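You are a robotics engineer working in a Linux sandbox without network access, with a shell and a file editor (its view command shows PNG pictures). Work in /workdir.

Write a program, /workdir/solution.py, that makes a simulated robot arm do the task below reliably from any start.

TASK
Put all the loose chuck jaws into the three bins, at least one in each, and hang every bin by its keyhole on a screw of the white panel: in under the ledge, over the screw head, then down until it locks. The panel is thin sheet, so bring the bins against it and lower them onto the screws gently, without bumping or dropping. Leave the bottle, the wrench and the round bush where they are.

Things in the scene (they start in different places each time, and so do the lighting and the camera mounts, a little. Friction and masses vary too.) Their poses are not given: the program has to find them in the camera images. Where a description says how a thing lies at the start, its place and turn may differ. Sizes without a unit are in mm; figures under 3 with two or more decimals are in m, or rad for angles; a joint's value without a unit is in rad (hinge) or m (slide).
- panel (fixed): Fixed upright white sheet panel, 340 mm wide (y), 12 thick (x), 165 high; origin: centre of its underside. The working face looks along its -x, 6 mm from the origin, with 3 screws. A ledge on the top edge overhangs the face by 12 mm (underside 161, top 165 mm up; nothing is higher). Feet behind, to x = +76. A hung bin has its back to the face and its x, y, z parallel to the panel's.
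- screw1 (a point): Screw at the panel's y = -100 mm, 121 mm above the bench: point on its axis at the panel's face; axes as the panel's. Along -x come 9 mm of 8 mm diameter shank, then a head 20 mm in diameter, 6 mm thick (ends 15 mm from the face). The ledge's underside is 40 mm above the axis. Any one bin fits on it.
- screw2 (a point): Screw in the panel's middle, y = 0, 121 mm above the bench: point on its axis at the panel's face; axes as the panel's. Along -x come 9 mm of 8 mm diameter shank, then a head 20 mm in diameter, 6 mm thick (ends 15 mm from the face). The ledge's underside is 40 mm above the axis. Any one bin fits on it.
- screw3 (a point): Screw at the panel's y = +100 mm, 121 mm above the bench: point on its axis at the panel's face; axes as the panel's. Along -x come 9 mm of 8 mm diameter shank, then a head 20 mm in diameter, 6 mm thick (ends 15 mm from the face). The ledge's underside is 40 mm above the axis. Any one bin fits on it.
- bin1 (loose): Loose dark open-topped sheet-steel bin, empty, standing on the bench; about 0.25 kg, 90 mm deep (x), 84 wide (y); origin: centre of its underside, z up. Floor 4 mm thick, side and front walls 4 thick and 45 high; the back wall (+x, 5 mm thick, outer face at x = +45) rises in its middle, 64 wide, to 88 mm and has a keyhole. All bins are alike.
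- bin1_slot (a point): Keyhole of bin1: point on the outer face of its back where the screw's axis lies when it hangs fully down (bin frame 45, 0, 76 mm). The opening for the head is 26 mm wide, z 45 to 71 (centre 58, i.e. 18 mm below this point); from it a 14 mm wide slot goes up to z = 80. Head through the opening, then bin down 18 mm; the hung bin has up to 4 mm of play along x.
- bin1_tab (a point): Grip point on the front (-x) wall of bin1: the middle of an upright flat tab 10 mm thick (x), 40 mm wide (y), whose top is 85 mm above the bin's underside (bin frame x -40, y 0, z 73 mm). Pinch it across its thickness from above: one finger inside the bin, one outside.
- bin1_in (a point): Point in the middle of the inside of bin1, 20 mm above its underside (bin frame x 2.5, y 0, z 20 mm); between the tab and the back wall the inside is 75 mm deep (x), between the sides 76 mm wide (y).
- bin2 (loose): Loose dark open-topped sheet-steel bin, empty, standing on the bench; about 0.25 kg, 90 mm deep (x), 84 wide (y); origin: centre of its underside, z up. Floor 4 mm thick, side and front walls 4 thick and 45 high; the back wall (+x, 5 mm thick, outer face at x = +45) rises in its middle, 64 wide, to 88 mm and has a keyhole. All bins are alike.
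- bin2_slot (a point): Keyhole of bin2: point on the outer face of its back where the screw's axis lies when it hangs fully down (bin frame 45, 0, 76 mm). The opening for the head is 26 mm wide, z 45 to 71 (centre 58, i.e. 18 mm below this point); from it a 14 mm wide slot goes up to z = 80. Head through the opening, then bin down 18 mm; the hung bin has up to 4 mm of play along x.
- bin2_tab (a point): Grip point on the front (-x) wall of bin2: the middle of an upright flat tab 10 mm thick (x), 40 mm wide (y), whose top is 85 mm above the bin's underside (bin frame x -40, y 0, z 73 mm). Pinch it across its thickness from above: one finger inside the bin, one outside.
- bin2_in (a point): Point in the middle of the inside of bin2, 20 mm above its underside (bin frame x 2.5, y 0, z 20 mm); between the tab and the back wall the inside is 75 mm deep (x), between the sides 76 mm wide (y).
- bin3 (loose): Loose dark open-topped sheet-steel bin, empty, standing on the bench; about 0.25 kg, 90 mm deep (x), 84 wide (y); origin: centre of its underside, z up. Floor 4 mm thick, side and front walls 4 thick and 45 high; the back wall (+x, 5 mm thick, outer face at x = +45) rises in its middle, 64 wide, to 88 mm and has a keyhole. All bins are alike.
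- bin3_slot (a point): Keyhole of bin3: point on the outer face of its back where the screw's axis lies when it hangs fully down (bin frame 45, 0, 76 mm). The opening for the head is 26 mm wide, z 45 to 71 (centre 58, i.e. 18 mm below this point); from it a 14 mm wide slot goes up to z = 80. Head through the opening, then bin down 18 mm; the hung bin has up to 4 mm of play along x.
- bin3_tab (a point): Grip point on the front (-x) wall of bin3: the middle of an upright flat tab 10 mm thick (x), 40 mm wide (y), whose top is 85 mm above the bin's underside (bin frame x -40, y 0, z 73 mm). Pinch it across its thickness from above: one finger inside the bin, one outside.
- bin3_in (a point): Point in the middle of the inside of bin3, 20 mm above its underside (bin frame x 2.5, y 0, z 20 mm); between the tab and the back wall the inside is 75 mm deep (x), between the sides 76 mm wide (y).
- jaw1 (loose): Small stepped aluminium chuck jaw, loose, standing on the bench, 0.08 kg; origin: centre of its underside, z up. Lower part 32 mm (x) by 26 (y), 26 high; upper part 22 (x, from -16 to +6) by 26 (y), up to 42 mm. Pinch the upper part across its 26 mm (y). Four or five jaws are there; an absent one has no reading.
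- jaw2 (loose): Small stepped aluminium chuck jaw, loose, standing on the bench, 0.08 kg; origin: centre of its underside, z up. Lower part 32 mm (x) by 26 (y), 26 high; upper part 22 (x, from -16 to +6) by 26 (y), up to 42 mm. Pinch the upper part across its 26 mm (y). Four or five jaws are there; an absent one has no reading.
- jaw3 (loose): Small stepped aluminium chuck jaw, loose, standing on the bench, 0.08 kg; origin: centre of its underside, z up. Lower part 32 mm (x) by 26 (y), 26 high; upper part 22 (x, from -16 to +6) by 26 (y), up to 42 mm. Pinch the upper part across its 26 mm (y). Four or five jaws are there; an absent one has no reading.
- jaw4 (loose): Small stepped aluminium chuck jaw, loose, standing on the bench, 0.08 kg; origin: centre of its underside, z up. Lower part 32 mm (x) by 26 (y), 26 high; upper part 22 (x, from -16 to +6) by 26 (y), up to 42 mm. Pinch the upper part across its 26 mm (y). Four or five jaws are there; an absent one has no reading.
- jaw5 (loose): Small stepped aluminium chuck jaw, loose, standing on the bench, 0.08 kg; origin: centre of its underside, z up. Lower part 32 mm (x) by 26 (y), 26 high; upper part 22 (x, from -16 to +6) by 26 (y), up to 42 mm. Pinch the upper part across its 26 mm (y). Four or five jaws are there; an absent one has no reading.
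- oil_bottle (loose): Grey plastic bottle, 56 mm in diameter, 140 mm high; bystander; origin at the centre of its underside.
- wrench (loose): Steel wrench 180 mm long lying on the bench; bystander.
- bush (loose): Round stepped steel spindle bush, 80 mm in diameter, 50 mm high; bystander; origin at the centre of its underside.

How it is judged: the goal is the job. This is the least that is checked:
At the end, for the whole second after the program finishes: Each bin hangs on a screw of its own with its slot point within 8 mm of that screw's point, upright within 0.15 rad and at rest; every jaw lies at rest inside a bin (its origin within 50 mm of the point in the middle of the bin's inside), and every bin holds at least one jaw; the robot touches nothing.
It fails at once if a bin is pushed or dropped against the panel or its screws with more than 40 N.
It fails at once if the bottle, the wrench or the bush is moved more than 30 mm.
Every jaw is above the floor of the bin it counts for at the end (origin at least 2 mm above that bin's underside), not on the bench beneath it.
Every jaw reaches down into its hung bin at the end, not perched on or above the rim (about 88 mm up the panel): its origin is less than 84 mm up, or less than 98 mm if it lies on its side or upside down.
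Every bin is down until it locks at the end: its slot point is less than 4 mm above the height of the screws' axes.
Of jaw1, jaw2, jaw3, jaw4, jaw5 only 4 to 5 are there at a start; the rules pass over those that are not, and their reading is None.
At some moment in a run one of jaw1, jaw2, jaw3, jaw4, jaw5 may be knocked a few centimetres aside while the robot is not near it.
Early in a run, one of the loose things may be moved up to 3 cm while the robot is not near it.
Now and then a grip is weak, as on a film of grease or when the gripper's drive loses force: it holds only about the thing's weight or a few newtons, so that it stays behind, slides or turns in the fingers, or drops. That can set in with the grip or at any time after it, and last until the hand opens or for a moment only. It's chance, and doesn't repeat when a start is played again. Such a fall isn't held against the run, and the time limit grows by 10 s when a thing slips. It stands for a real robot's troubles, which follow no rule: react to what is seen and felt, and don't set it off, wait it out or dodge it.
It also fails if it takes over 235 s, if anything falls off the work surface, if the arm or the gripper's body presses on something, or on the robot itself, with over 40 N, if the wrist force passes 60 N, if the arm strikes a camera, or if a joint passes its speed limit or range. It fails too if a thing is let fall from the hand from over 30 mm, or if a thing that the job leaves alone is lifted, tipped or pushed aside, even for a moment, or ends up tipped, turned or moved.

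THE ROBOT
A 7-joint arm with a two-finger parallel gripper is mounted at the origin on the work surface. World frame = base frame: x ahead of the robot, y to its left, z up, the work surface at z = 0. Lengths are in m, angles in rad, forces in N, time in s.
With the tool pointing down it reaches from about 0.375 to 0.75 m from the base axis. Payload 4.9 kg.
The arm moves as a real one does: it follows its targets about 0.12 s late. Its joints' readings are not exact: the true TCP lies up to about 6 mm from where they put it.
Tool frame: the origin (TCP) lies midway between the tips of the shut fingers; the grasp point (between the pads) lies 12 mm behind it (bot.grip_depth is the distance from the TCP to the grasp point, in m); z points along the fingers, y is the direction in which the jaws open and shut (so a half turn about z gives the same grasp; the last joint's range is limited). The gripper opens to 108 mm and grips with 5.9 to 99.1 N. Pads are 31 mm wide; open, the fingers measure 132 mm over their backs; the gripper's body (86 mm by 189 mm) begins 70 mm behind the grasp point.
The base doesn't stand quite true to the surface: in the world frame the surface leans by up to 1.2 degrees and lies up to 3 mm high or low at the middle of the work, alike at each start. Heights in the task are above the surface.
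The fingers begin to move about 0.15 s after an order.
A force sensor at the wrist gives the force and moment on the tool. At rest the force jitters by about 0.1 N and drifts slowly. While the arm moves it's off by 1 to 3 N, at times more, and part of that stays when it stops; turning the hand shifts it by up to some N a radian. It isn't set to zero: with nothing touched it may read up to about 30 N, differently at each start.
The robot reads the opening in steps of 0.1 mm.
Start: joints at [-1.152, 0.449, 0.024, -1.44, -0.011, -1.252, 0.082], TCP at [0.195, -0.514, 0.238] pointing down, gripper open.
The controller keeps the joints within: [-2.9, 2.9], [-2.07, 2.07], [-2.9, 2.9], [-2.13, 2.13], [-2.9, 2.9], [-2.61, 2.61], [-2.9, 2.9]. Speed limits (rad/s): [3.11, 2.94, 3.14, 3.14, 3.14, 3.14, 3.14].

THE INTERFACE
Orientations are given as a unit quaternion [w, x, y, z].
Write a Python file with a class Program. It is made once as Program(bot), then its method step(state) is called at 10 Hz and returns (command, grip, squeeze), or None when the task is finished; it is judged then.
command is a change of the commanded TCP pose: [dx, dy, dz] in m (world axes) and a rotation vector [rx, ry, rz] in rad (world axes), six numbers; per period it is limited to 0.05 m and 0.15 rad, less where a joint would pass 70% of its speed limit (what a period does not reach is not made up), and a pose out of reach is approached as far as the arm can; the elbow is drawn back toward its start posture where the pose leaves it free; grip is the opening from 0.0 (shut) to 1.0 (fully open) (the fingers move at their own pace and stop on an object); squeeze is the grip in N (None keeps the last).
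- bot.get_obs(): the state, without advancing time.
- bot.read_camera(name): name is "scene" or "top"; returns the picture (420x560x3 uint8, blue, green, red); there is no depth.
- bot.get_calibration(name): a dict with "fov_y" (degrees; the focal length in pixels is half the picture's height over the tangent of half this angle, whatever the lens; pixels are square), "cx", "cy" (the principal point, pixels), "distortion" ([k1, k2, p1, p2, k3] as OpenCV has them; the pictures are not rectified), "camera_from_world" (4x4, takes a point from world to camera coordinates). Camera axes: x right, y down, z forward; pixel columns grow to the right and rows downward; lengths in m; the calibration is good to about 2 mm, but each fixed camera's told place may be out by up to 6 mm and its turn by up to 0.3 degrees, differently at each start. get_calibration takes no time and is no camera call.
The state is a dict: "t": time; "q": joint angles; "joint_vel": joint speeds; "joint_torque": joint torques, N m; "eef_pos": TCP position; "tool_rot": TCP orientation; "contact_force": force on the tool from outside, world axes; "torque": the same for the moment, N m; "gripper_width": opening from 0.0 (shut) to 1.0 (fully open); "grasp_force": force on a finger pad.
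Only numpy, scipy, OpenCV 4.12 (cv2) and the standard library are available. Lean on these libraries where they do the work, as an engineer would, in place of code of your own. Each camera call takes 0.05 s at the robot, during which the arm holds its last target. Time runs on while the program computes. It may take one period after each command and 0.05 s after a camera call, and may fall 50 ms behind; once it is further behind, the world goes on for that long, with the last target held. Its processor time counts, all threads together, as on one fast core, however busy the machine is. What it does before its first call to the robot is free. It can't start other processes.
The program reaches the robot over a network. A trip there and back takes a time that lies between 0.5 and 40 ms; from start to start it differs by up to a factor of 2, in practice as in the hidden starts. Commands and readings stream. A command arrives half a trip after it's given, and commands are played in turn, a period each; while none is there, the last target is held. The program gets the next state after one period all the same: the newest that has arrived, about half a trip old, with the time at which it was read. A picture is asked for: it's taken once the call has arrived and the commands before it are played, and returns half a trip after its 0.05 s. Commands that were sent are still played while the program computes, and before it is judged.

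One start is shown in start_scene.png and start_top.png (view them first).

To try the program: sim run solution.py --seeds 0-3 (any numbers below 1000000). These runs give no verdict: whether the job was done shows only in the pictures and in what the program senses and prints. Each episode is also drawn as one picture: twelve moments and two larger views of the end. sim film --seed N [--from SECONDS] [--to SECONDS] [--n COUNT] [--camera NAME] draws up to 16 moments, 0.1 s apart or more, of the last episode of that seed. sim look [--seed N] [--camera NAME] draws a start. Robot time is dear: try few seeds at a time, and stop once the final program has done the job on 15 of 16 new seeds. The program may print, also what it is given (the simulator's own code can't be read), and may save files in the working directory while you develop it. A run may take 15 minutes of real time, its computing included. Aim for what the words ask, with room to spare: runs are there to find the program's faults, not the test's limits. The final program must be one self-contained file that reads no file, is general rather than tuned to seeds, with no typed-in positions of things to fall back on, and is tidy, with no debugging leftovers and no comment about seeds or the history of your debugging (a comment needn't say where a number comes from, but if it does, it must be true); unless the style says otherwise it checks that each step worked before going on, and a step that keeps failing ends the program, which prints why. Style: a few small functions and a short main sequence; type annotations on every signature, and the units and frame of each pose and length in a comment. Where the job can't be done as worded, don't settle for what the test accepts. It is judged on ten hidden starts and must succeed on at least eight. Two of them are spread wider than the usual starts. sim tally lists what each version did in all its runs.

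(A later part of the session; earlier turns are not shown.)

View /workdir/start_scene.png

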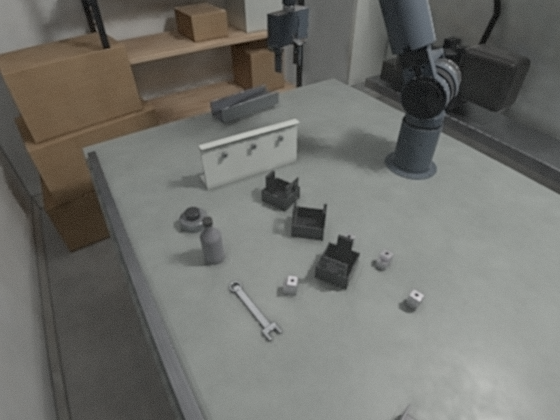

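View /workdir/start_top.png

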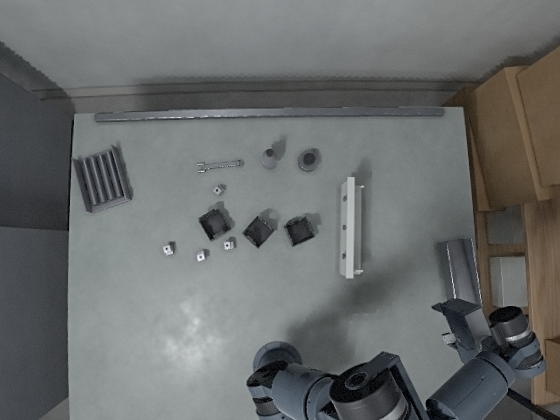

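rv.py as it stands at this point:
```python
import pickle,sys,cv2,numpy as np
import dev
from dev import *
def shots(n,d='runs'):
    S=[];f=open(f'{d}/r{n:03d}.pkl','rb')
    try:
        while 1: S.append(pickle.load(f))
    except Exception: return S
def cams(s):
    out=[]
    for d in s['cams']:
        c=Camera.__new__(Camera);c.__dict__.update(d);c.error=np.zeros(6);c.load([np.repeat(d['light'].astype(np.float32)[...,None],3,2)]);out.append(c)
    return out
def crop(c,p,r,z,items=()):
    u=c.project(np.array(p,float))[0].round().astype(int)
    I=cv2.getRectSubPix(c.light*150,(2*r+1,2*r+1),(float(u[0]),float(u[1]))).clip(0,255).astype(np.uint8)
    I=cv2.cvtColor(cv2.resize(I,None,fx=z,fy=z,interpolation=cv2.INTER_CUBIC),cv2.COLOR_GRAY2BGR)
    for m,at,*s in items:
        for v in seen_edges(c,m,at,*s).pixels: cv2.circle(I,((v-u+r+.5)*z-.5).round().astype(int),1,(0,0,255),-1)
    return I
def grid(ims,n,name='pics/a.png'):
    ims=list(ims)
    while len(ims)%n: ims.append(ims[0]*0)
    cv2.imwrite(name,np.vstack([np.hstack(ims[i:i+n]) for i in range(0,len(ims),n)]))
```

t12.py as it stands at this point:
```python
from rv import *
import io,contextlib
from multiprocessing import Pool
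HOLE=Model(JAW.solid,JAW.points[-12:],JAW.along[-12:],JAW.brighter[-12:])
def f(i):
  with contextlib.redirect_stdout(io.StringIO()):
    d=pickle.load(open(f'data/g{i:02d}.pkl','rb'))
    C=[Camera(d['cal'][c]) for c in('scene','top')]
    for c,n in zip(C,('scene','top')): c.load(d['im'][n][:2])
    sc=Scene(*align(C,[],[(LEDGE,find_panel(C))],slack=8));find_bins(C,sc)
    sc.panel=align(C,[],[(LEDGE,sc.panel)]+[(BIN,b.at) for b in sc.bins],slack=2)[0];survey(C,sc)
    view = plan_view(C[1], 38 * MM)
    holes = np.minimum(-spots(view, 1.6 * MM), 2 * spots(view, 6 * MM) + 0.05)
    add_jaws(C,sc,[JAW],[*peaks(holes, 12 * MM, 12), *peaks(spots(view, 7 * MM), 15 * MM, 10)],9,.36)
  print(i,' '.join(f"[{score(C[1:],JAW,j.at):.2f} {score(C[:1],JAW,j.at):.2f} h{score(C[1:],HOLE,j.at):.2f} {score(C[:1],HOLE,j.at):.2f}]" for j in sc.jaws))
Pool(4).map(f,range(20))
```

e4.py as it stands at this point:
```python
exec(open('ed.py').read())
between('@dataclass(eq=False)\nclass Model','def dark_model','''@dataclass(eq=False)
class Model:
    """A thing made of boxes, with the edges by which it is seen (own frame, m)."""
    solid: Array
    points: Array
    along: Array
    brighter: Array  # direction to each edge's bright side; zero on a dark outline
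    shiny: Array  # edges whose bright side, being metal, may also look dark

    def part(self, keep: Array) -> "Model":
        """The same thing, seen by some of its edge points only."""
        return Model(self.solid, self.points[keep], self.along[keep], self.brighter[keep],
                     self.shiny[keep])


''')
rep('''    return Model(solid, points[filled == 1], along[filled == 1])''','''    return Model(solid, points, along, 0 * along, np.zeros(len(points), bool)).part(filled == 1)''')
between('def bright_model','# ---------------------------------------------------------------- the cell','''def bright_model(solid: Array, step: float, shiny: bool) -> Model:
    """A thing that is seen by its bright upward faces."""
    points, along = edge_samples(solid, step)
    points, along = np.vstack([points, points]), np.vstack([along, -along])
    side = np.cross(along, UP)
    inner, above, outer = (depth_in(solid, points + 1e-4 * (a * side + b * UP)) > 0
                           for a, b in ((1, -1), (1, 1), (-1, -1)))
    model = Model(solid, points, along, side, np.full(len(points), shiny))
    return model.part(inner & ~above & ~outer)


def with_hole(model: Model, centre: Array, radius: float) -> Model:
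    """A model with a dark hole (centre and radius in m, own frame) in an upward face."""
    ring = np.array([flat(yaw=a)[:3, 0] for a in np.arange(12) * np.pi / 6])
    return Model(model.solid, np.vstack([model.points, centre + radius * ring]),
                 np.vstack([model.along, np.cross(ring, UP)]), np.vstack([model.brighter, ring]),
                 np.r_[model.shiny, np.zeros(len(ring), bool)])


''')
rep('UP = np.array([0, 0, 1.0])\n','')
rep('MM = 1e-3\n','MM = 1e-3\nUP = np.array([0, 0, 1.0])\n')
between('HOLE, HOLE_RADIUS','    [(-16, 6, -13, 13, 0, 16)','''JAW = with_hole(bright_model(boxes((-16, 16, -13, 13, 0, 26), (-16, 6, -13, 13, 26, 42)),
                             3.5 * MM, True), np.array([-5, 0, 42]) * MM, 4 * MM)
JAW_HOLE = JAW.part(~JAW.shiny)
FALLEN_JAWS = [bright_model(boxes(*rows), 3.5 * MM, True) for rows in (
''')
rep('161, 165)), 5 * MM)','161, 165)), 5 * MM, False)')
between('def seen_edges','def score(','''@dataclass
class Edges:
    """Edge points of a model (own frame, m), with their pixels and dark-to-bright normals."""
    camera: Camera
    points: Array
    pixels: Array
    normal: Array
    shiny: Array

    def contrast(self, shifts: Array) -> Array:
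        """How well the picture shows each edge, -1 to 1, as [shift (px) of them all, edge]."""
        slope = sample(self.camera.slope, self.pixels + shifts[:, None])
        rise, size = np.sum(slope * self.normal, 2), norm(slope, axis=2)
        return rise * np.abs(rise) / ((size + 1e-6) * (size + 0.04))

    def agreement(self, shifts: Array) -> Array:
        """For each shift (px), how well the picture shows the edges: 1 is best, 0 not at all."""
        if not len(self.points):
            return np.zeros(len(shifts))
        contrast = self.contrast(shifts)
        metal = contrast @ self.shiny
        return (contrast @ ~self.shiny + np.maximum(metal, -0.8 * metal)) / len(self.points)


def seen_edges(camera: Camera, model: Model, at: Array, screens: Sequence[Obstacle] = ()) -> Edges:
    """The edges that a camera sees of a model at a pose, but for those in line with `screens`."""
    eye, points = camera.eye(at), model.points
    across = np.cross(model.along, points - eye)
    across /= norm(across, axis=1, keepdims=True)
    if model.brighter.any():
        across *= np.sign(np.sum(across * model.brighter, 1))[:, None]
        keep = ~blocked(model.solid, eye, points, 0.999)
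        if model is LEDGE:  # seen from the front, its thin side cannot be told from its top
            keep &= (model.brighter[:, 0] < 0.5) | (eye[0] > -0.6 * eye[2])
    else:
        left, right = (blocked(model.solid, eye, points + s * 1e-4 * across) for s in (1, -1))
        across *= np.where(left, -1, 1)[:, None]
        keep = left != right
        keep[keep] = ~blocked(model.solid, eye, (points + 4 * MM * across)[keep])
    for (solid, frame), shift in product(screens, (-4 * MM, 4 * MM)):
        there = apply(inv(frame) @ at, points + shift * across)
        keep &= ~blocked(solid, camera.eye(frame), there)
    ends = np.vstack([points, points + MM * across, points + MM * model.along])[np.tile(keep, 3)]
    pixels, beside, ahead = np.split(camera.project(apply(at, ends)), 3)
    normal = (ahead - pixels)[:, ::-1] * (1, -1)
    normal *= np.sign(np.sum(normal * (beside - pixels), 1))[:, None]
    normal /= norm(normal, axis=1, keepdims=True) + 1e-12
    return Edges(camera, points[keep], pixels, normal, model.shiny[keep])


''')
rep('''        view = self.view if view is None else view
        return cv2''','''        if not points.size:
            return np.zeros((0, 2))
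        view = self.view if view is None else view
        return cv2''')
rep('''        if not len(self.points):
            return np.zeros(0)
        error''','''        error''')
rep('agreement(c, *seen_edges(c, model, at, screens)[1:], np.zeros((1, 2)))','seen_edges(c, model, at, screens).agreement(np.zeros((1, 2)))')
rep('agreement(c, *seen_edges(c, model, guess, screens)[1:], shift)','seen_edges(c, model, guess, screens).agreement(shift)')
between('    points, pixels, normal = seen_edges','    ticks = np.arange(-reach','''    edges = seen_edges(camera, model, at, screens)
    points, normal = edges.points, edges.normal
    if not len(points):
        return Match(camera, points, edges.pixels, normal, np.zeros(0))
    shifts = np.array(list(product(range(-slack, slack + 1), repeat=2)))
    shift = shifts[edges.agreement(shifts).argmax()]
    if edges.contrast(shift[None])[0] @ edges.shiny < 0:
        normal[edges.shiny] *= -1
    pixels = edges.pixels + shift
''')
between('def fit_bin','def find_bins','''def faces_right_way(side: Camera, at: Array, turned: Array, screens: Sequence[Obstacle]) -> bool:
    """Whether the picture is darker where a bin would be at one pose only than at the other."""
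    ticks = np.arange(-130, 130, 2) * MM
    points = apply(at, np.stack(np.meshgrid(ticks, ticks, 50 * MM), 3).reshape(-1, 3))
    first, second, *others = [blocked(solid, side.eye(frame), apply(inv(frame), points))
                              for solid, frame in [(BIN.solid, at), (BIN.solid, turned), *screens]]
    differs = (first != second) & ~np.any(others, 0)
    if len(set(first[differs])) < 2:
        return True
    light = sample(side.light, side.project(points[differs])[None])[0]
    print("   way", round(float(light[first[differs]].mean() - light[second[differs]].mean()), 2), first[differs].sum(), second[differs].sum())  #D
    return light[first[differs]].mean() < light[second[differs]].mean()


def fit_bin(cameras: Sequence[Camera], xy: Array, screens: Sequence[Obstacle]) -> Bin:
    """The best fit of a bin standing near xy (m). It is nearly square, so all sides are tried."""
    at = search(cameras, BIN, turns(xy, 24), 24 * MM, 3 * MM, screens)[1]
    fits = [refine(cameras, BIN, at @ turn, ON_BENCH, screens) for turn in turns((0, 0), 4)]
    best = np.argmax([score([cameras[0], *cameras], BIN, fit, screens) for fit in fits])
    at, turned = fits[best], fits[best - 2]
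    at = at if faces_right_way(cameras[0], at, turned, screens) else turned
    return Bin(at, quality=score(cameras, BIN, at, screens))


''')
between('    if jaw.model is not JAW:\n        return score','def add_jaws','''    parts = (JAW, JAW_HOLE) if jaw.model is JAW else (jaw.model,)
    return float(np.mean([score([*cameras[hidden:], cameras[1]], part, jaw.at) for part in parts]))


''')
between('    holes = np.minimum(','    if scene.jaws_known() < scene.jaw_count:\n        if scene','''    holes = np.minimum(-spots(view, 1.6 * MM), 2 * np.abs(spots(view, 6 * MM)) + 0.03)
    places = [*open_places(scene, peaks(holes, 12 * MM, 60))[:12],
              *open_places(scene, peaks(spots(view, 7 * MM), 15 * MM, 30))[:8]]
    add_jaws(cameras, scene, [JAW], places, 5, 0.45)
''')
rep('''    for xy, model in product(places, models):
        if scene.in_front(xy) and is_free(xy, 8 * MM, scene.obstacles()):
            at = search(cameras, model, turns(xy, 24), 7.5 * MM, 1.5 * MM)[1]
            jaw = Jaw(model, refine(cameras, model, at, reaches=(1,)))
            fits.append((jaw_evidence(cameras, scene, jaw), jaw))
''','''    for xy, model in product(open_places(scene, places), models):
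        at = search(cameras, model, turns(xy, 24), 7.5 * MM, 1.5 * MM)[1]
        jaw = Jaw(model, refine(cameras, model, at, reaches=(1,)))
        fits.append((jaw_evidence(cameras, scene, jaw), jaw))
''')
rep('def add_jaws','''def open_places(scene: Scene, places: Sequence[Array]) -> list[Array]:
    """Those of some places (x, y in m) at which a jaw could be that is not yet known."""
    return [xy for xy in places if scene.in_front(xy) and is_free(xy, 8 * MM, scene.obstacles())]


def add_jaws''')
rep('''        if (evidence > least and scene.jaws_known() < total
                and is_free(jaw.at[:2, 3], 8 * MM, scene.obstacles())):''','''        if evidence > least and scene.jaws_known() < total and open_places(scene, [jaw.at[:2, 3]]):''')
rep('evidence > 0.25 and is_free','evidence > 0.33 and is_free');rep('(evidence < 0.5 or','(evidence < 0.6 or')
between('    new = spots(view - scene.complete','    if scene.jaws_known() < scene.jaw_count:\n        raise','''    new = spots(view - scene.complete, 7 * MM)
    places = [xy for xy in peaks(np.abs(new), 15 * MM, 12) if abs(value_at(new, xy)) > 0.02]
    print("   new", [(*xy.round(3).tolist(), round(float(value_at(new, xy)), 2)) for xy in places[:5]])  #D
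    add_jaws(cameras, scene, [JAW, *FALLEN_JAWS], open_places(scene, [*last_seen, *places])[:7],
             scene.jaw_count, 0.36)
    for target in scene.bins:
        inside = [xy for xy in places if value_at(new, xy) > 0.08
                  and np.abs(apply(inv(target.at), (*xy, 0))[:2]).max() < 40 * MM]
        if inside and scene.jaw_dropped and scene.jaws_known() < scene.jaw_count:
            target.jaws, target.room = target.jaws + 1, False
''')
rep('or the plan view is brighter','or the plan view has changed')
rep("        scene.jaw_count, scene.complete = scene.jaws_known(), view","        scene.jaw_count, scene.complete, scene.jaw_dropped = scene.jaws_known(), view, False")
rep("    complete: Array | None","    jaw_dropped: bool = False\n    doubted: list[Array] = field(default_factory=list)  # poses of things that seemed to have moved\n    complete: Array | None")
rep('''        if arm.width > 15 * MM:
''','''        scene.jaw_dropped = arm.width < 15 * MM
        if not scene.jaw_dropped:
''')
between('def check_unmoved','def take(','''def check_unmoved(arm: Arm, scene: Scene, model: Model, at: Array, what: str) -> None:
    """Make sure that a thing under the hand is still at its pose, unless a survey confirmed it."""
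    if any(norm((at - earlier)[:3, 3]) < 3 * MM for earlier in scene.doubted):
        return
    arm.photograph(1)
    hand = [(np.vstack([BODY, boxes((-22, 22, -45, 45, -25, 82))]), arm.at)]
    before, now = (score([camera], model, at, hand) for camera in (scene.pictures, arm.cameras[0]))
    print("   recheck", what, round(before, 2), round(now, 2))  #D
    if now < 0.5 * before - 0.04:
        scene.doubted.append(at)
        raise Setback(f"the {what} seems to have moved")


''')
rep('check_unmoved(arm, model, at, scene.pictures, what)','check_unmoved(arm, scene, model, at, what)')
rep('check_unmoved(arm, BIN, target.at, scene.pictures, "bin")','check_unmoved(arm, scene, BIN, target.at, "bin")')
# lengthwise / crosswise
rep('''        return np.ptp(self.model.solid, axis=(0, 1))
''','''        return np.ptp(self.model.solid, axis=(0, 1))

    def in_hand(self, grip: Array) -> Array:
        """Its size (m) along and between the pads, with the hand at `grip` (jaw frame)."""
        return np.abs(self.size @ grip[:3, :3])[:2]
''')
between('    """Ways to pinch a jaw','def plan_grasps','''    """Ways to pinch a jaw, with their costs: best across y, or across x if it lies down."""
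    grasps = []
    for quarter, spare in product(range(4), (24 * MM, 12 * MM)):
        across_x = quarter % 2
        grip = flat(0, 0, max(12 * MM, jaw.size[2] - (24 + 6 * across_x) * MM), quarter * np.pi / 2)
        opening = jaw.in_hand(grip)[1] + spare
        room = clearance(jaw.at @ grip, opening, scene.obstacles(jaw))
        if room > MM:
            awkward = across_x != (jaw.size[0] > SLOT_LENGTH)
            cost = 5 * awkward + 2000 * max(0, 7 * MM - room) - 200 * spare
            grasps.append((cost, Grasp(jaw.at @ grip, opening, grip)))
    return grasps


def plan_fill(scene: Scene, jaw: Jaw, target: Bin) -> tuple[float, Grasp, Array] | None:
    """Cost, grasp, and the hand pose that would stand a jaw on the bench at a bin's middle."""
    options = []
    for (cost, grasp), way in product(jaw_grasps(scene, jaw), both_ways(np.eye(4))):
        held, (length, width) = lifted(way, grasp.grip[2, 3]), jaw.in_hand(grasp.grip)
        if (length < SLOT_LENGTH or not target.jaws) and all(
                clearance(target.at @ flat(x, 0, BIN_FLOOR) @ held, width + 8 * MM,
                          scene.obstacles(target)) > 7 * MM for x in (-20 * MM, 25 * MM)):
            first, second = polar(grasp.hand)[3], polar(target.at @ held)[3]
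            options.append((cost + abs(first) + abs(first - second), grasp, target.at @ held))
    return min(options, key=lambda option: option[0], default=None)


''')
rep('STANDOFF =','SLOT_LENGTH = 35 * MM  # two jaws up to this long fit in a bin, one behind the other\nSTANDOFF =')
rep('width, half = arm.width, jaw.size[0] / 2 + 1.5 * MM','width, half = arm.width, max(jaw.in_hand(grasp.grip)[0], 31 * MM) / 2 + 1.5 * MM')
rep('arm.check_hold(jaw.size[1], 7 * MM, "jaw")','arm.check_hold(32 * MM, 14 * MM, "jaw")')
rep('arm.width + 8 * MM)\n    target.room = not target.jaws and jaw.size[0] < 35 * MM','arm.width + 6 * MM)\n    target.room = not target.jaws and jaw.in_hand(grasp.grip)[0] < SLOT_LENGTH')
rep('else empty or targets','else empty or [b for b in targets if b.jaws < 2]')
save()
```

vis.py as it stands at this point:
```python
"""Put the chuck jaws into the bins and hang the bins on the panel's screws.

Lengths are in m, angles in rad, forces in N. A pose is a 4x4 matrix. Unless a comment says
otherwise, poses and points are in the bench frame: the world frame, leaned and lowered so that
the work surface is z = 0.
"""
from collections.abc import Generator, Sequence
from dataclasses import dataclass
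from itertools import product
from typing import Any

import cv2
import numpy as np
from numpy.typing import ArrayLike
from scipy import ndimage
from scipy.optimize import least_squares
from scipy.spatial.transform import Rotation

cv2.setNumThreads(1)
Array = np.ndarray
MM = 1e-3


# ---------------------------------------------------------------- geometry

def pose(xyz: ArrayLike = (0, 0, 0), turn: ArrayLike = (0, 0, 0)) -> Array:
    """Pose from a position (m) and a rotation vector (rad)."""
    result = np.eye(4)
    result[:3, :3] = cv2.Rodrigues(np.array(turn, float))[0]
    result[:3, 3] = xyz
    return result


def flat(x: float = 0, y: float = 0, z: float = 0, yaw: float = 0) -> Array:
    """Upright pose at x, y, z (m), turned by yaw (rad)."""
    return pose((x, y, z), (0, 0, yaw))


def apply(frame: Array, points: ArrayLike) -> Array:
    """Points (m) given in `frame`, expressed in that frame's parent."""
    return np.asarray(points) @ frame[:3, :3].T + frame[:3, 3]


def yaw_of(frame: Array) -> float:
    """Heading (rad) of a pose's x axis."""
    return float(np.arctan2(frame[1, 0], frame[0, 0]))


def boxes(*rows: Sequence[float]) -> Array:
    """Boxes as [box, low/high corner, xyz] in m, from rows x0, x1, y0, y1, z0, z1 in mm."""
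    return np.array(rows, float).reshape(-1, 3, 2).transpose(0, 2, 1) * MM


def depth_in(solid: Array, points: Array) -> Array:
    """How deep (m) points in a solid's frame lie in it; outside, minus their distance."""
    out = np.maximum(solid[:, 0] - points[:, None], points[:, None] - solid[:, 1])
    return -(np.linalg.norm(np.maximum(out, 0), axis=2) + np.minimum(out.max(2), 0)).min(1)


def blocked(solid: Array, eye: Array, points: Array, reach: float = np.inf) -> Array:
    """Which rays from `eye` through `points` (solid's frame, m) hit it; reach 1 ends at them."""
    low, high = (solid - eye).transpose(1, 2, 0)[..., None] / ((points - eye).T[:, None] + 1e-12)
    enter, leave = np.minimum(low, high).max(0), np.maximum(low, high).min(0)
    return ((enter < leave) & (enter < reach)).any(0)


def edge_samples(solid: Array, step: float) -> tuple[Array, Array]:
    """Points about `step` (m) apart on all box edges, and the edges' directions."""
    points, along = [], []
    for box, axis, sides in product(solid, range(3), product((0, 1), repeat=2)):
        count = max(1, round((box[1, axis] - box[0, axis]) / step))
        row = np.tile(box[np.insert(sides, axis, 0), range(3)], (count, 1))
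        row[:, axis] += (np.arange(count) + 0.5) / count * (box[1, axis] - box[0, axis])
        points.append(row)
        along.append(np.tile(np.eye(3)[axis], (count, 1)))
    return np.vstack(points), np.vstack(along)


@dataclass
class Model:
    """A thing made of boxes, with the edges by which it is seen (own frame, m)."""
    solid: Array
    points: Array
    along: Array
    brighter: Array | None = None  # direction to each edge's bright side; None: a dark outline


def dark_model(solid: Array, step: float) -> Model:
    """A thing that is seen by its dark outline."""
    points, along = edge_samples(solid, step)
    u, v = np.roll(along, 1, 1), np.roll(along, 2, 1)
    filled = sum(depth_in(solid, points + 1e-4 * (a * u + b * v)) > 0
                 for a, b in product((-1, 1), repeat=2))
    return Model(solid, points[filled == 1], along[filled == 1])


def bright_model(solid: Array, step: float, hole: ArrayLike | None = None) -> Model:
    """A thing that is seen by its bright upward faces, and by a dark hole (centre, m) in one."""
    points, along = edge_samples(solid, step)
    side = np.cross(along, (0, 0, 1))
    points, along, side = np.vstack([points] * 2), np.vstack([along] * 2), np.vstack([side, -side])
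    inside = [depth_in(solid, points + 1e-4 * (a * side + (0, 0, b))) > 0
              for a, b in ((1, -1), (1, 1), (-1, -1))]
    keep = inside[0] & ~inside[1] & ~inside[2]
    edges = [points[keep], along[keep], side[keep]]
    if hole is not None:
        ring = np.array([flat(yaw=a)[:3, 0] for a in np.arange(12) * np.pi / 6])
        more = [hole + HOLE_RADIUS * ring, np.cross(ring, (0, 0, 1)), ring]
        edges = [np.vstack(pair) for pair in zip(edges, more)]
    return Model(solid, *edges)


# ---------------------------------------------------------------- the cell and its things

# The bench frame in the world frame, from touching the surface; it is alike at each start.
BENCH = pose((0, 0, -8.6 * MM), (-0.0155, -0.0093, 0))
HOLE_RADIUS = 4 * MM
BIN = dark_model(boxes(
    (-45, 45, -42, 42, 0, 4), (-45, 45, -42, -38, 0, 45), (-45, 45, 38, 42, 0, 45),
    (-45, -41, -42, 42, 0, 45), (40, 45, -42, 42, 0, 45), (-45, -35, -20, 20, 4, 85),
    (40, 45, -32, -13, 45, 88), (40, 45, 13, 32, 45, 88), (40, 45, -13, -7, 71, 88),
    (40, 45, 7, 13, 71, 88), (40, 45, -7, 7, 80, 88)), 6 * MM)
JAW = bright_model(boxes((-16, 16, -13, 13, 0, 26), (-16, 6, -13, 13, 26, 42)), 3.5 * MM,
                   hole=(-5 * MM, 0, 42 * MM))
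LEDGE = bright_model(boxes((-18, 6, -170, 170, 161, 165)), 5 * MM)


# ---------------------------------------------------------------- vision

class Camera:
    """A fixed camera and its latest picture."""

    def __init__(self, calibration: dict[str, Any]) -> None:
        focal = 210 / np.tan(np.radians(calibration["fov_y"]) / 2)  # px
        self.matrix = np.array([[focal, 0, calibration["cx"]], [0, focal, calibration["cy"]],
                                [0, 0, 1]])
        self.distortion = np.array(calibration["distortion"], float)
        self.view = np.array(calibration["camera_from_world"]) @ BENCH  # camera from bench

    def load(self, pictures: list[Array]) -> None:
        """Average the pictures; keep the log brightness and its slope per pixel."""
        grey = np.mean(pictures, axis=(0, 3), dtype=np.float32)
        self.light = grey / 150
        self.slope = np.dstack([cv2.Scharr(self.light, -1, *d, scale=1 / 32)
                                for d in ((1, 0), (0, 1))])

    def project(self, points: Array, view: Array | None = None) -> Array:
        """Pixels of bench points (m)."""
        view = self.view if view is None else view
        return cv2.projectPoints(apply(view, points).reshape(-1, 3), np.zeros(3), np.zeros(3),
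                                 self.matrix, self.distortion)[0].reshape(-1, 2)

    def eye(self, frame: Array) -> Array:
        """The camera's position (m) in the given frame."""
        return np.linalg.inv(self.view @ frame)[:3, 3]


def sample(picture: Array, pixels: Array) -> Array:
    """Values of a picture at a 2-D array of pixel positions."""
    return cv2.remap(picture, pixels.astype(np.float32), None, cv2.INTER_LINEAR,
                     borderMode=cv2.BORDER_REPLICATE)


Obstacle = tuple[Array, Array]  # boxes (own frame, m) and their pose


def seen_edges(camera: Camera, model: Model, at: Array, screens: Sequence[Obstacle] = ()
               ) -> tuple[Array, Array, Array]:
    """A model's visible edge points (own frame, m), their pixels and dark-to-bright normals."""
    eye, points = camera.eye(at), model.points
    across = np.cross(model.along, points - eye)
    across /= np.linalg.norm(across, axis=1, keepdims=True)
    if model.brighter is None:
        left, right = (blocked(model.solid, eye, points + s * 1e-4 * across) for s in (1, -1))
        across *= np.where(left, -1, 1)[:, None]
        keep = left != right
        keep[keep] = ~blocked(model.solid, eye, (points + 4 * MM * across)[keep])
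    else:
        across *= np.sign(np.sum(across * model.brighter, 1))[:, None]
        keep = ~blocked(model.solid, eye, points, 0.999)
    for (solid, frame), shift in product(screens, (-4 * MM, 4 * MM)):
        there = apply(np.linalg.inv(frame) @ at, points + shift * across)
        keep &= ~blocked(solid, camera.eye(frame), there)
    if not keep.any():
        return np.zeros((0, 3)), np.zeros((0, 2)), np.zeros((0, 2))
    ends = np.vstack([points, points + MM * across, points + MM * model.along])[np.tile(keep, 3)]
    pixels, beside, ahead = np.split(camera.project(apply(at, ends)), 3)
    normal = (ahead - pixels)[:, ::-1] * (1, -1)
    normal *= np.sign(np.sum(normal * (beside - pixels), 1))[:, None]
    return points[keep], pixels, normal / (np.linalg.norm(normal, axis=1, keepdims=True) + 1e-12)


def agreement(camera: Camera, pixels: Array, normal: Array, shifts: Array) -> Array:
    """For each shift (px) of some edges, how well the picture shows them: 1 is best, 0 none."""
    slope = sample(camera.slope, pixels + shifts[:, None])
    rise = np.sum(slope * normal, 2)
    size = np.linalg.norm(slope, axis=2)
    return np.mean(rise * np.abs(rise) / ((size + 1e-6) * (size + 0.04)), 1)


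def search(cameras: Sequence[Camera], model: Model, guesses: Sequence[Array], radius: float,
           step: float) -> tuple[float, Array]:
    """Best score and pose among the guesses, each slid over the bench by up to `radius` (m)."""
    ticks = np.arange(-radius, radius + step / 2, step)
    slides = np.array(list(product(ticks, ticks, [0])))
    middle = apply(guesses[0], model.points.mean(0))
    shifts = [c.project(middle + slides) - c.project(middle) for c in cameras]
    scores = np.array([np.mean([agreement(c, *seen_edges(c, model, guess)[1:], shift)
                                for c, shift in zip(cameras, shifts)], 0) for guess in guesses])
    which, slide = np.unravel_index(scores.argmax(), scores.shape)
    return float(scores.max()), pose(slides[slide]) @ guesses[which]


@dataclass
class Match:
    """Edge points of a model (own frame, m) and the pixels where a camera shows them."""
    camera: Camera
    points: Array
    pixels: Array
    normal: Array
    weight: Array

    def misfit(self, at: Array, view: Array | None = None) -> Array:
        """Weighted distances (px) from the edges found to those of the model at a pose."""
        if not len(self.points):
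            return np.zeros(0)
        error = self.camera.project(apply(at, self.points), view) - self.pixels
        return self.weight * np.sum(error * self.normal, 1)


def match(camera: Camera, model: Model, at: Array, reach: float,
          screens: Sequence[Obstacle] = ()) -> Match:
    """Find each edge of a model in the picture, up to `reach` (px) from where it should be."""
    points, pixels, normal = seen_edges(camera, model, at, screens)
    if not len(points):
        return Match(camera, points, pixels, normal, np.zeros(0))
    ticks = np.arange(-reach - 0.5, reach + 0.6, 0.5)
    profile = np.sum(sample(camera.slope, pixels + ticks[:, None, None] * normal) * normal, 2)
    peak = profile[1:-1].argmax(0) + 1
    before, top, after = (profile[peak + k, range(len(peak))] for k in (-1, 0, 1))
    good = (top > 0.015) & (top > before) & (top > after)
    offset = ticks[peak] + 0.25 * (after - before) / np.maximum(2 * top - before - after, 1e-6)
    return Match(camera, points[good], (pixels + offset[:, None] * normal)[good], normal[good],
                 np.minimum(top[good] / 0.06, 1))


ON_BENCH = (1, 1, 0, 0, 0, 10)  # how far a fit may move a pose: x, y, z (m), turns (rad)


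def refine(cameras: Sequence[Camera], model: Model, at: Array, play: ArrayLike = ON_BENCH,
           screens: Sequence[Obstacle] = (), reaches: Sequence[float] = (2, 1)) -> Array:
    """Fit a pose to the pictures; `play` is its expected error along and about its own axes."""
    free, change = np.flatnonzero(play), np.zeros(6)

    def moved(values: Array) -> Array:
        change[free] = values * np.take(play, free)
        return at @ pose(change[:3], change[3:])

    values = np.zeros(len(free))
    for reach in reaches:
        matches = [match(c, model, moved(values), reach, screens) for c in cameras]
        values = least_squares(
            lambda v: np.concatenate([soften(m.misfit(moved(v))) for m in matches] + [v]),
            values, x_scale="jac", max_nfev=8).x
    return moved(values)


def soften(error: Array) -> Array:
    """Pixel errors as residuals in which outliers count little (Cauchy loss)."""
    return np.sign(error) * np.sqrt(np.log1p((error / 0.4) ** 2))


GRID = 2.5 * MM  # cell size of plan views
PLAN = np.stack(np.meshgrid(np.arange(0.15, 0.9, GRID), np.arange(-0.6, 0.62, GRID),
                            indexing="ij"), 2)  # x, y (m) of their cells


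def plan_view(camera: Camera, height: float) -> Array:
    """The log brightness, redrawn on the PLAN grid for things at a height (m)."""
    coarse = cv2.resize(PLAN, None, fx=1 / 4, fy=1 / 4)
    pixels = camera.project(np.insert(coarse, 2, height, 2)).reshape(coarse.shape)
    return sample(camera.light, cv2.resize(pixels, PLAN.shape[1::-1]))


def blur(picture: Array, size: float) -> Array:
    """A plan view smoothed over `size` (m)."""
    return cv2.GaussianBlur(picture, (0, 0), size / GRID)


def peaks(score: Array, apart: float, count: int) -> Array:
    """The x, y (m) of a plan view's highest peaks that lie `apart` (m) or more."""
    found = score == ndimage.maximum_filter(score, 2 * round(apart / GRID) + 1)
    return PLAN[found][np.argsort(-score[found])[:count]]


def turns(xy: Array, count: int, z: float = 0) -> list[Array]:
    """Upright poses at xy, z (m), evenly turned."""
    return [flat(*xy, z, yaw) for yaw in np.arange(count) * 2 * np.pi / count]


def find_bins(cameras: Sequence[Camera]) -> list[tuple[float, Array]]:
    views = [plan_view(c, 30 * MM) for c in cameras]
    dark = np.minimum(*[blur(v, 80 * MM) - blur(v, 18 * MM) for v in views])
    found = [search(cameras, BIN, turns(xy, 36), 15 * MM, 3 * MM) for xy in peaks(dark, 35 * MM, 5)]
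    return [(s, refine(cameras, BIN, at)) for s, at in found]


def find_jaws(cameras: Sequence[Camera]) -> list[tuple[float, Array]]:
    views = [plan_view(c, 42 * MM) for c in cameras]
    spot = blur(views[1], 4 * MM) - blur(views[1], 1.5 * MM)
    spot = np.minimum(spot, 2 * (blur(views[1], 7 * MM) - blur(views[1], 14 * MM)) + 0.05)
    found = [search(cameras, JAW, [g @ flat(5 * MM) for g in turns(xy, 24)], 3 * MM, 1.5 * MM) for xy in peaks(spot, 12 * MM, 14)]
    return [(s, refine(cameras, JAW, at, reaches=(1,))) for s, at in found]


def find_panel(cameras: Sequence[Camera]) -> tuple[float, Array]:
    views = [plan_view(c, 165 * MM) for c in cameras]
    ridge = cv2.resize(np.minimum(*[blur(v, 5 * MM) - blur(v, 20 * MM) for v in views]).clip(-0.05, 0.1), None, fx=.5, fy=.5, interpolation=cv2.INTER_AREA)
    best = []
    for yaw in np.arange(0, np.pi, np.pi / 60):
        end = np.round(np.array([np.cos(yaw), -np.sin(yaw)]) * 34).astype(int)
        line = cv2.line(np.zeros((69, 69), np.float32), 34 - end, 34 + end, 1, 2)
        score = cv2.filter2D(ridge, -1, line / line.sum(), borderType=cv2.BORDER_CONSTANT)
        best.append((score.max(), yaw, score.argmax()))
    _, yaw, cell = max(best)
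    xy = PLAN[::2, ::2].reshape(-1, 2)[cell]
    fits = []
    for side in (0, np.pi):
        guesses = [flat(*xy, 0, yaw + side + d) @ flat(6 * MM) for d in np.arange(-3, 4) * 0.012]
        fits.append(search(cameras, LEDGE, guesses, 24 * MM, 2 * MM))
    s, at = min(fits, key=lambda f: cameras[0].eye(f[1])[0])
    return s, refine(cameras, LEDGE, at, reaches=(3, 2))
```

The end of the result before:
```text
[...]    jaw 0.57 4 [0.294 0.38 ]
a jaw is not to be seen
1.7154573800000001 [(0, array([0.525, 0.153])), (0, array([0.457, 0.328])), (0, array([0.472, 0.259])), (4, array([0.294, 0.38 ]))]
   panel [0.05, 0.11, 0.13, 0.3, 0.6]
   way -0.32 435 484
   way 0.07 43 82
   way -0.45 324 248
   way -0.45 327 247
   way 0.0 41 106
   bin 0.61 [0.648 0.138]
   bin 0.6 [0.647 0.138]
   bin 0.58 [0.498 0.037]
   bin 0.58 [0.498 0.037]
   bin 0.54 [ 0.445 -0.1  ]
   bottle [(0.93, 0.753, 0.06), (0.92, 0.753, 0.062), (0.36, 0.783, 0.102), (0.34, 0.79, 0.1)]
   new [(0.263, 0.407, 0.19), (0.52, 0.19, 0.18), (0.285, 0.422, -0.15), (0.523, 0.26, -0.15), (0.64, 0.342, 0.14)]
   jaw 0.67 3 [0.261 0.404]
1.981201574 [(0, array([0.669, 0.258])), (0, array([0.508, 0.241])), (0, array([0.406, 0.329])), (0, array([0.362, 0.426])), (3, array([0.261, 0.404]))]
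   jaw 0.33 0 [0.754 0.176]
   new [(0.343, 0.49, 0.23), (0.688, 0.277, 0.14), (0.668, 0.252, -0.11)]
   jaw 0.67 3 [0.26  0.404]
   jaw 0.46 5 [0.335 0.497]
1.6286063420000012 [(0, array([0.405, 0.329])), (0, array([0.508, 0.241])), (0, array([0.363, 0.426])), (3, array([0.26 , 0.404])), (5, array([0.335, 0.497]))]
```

```bash
cd /workdir; export OMP_NUM_THREADS=1 OPENBLAS_NUM_THREADS=1; cat > e5.py <<'E'
exec(open('ed.py').read())
between('    holes = np.minimum(','    add_jaws(cameras, scene, [JAW], places, 5','''    places = [*open_places(scene, peaks(pits(view, 7.5 * MM), 12 * MM, 50))[:14],
              *open_places(scene, peaks(spots(view, 7 * MM), 15 * MM, 30))[:7]]
''')
rep('def peaks(','''def pits(view: Array, radius: float) -> Array:
    """How much darker a plan view is than all of a ring of a radius (m) around each cell."""
    ring = cv2.circle(np.zeros((9, 9), np.uint8), (4, 4), round(radius / GRID), 1)
    return cv2.erode(view, ring) - view


def peaks(''')
save()
E
python3 e5.py; python3 t14.py | head -28 | sed 's/way [-0-9.]* [0-9]* [0-9]*//g' | sort -n; python3 - <<'E'
from rv import *
C=cams([s for s in shots(10) if s['n']==2][1]);ims=[]
for m in FALLEN_JAWS:
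    q,at=search(C,m,turns([.335,.485],36),.024,.0015);at=refine(C,m,at,reaches=(1,));print(at[:2,3].round(3),[round(score([c],m,at),2) for c in C]);ims+=[crop(c,[.335,.485,.02],20,7,[(m,at)]) for c in C]
grid(ims,6)
E
```

View /workdir/pics/a.png

```text
0 0.89     hung -0.1 0.2 -6.4 0.066  [0.78, 0.81, 0.82, 0.82] [0.8  0.03]
1 0.87     jaw 0.37 0 [0.734 0.237]  [0.77, 0.74, 0.7, 0.78, 0.8] [0.79 0.03]
2 0.88     jaw 0.37 0 [0.753 0.206]  [0.82, 0.82, 0.8, 0.79, 0.76] [0.78 0.02]
3 0.87      [0.84, 0.8, 0.82, 0.81] [ 0.76 -0.01]
4 0.87      [0.82, 0.82, 0.81, 0.79] [0.75 0.02]
5 0.86      [0.8, 0.78, 0.77, 0.79] [0.76 0.04]
6 0.86      [0.82, 0.73, 0.77, 0.8, 0.76] [0.73 0.06]
7 0.86     jaw 0.35 0 [0.747 0.122]  [0.81, 0.79, 0.77, 0.78, 0.78] [0.75 0.06]
8 0.82      [0.74, 0.71, 0.74, 0.71] [0.76 0.05]
9 0.83      [0.79, 0.79, 0.72, 0.78, 0.8] [0.79 0.03]
10 0.84      [0.83, 0.7, 0.76, 0.7] [0.77 0.06]
11 0.82     jaw 0.54 0 [0.401 0.301]  [0.76, 0.75, 0.74, 0.72] [0.78 0.06]
12 0.86      [0.84, 0.83, 0.82, 0.78] [0.77 0.11]
13 0.84      [0.8, 0.81, 0.84, 0.83] [0.77 0.04]
14 0.84      [0.78, 0.81, 0.75, 0.83, 0.77] [0.76 0.04]
15 0.84      [0.83, 0.83, 0.78, 0.71, 0.72] [0.74 0.07]
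16 0.81      [0.82, 0.83, 0.81, 0.81, 0.83] [ 0.77 -0.  ]
17 0.81     hung 0.1 0.33 17.3 0.016  [0.7, 0.75, 0.75, 0.69] [0.76 0.04]
18 0.81     jaw 0.5 0 [0.427 0.453] jaw 0.34 0 [0.748 0.129]  [0.77, 0.69, 0.66, 0.67, 0.67] [0.8  0.07]
19 0.8     jaw 0.36 0 [0.724 0.147]  [0.78, 0.78, 0.77, 0.72, 0.76] [0.76 0.08]
20 0.82      [0.84, 0.8, 0.82, 0.8] [ 0.75 -0.01]
21 0.82      [0.79, 0.78, 0.74, 0.76] [0.76 0.04]
22 0.73      [0.75, 0.75, 0.72, 0.68] [0.76 0.05]
23 0.82     jaw 0.34 0 [0.748 0.078]  [0.83, 0.82, 0.8, 0.78, 0.74] [0.78 0.02]
24 0.73      [0.75, 0.75, 0.72, 0.68] [0.76 0.05]
25 0.81      [0.82, 0.73, 0.77, 0.8, 0.75] [0.73 0.06]
26 0.82      [0.78, 0.79, 0.73, 0.82, 0.79] [0.79 0.03]
27 0.82      [0.82, 0.78, 0.78, 0.78, 0.79] [0.75 0.06]
[0.328 0.508] [0.33, 0.34]
[0.321 0.511] [0.55, 0.23]
[0.322 0.509] [0.52, 0.21]
[0.324 0.51 ] [0.48, 0.25]
[0.33  0.509] [0.4, 0.3]
Exception ignored on flushing sys.stdout:
BrokenPipeError: [Errno 32] Broken pipe
```

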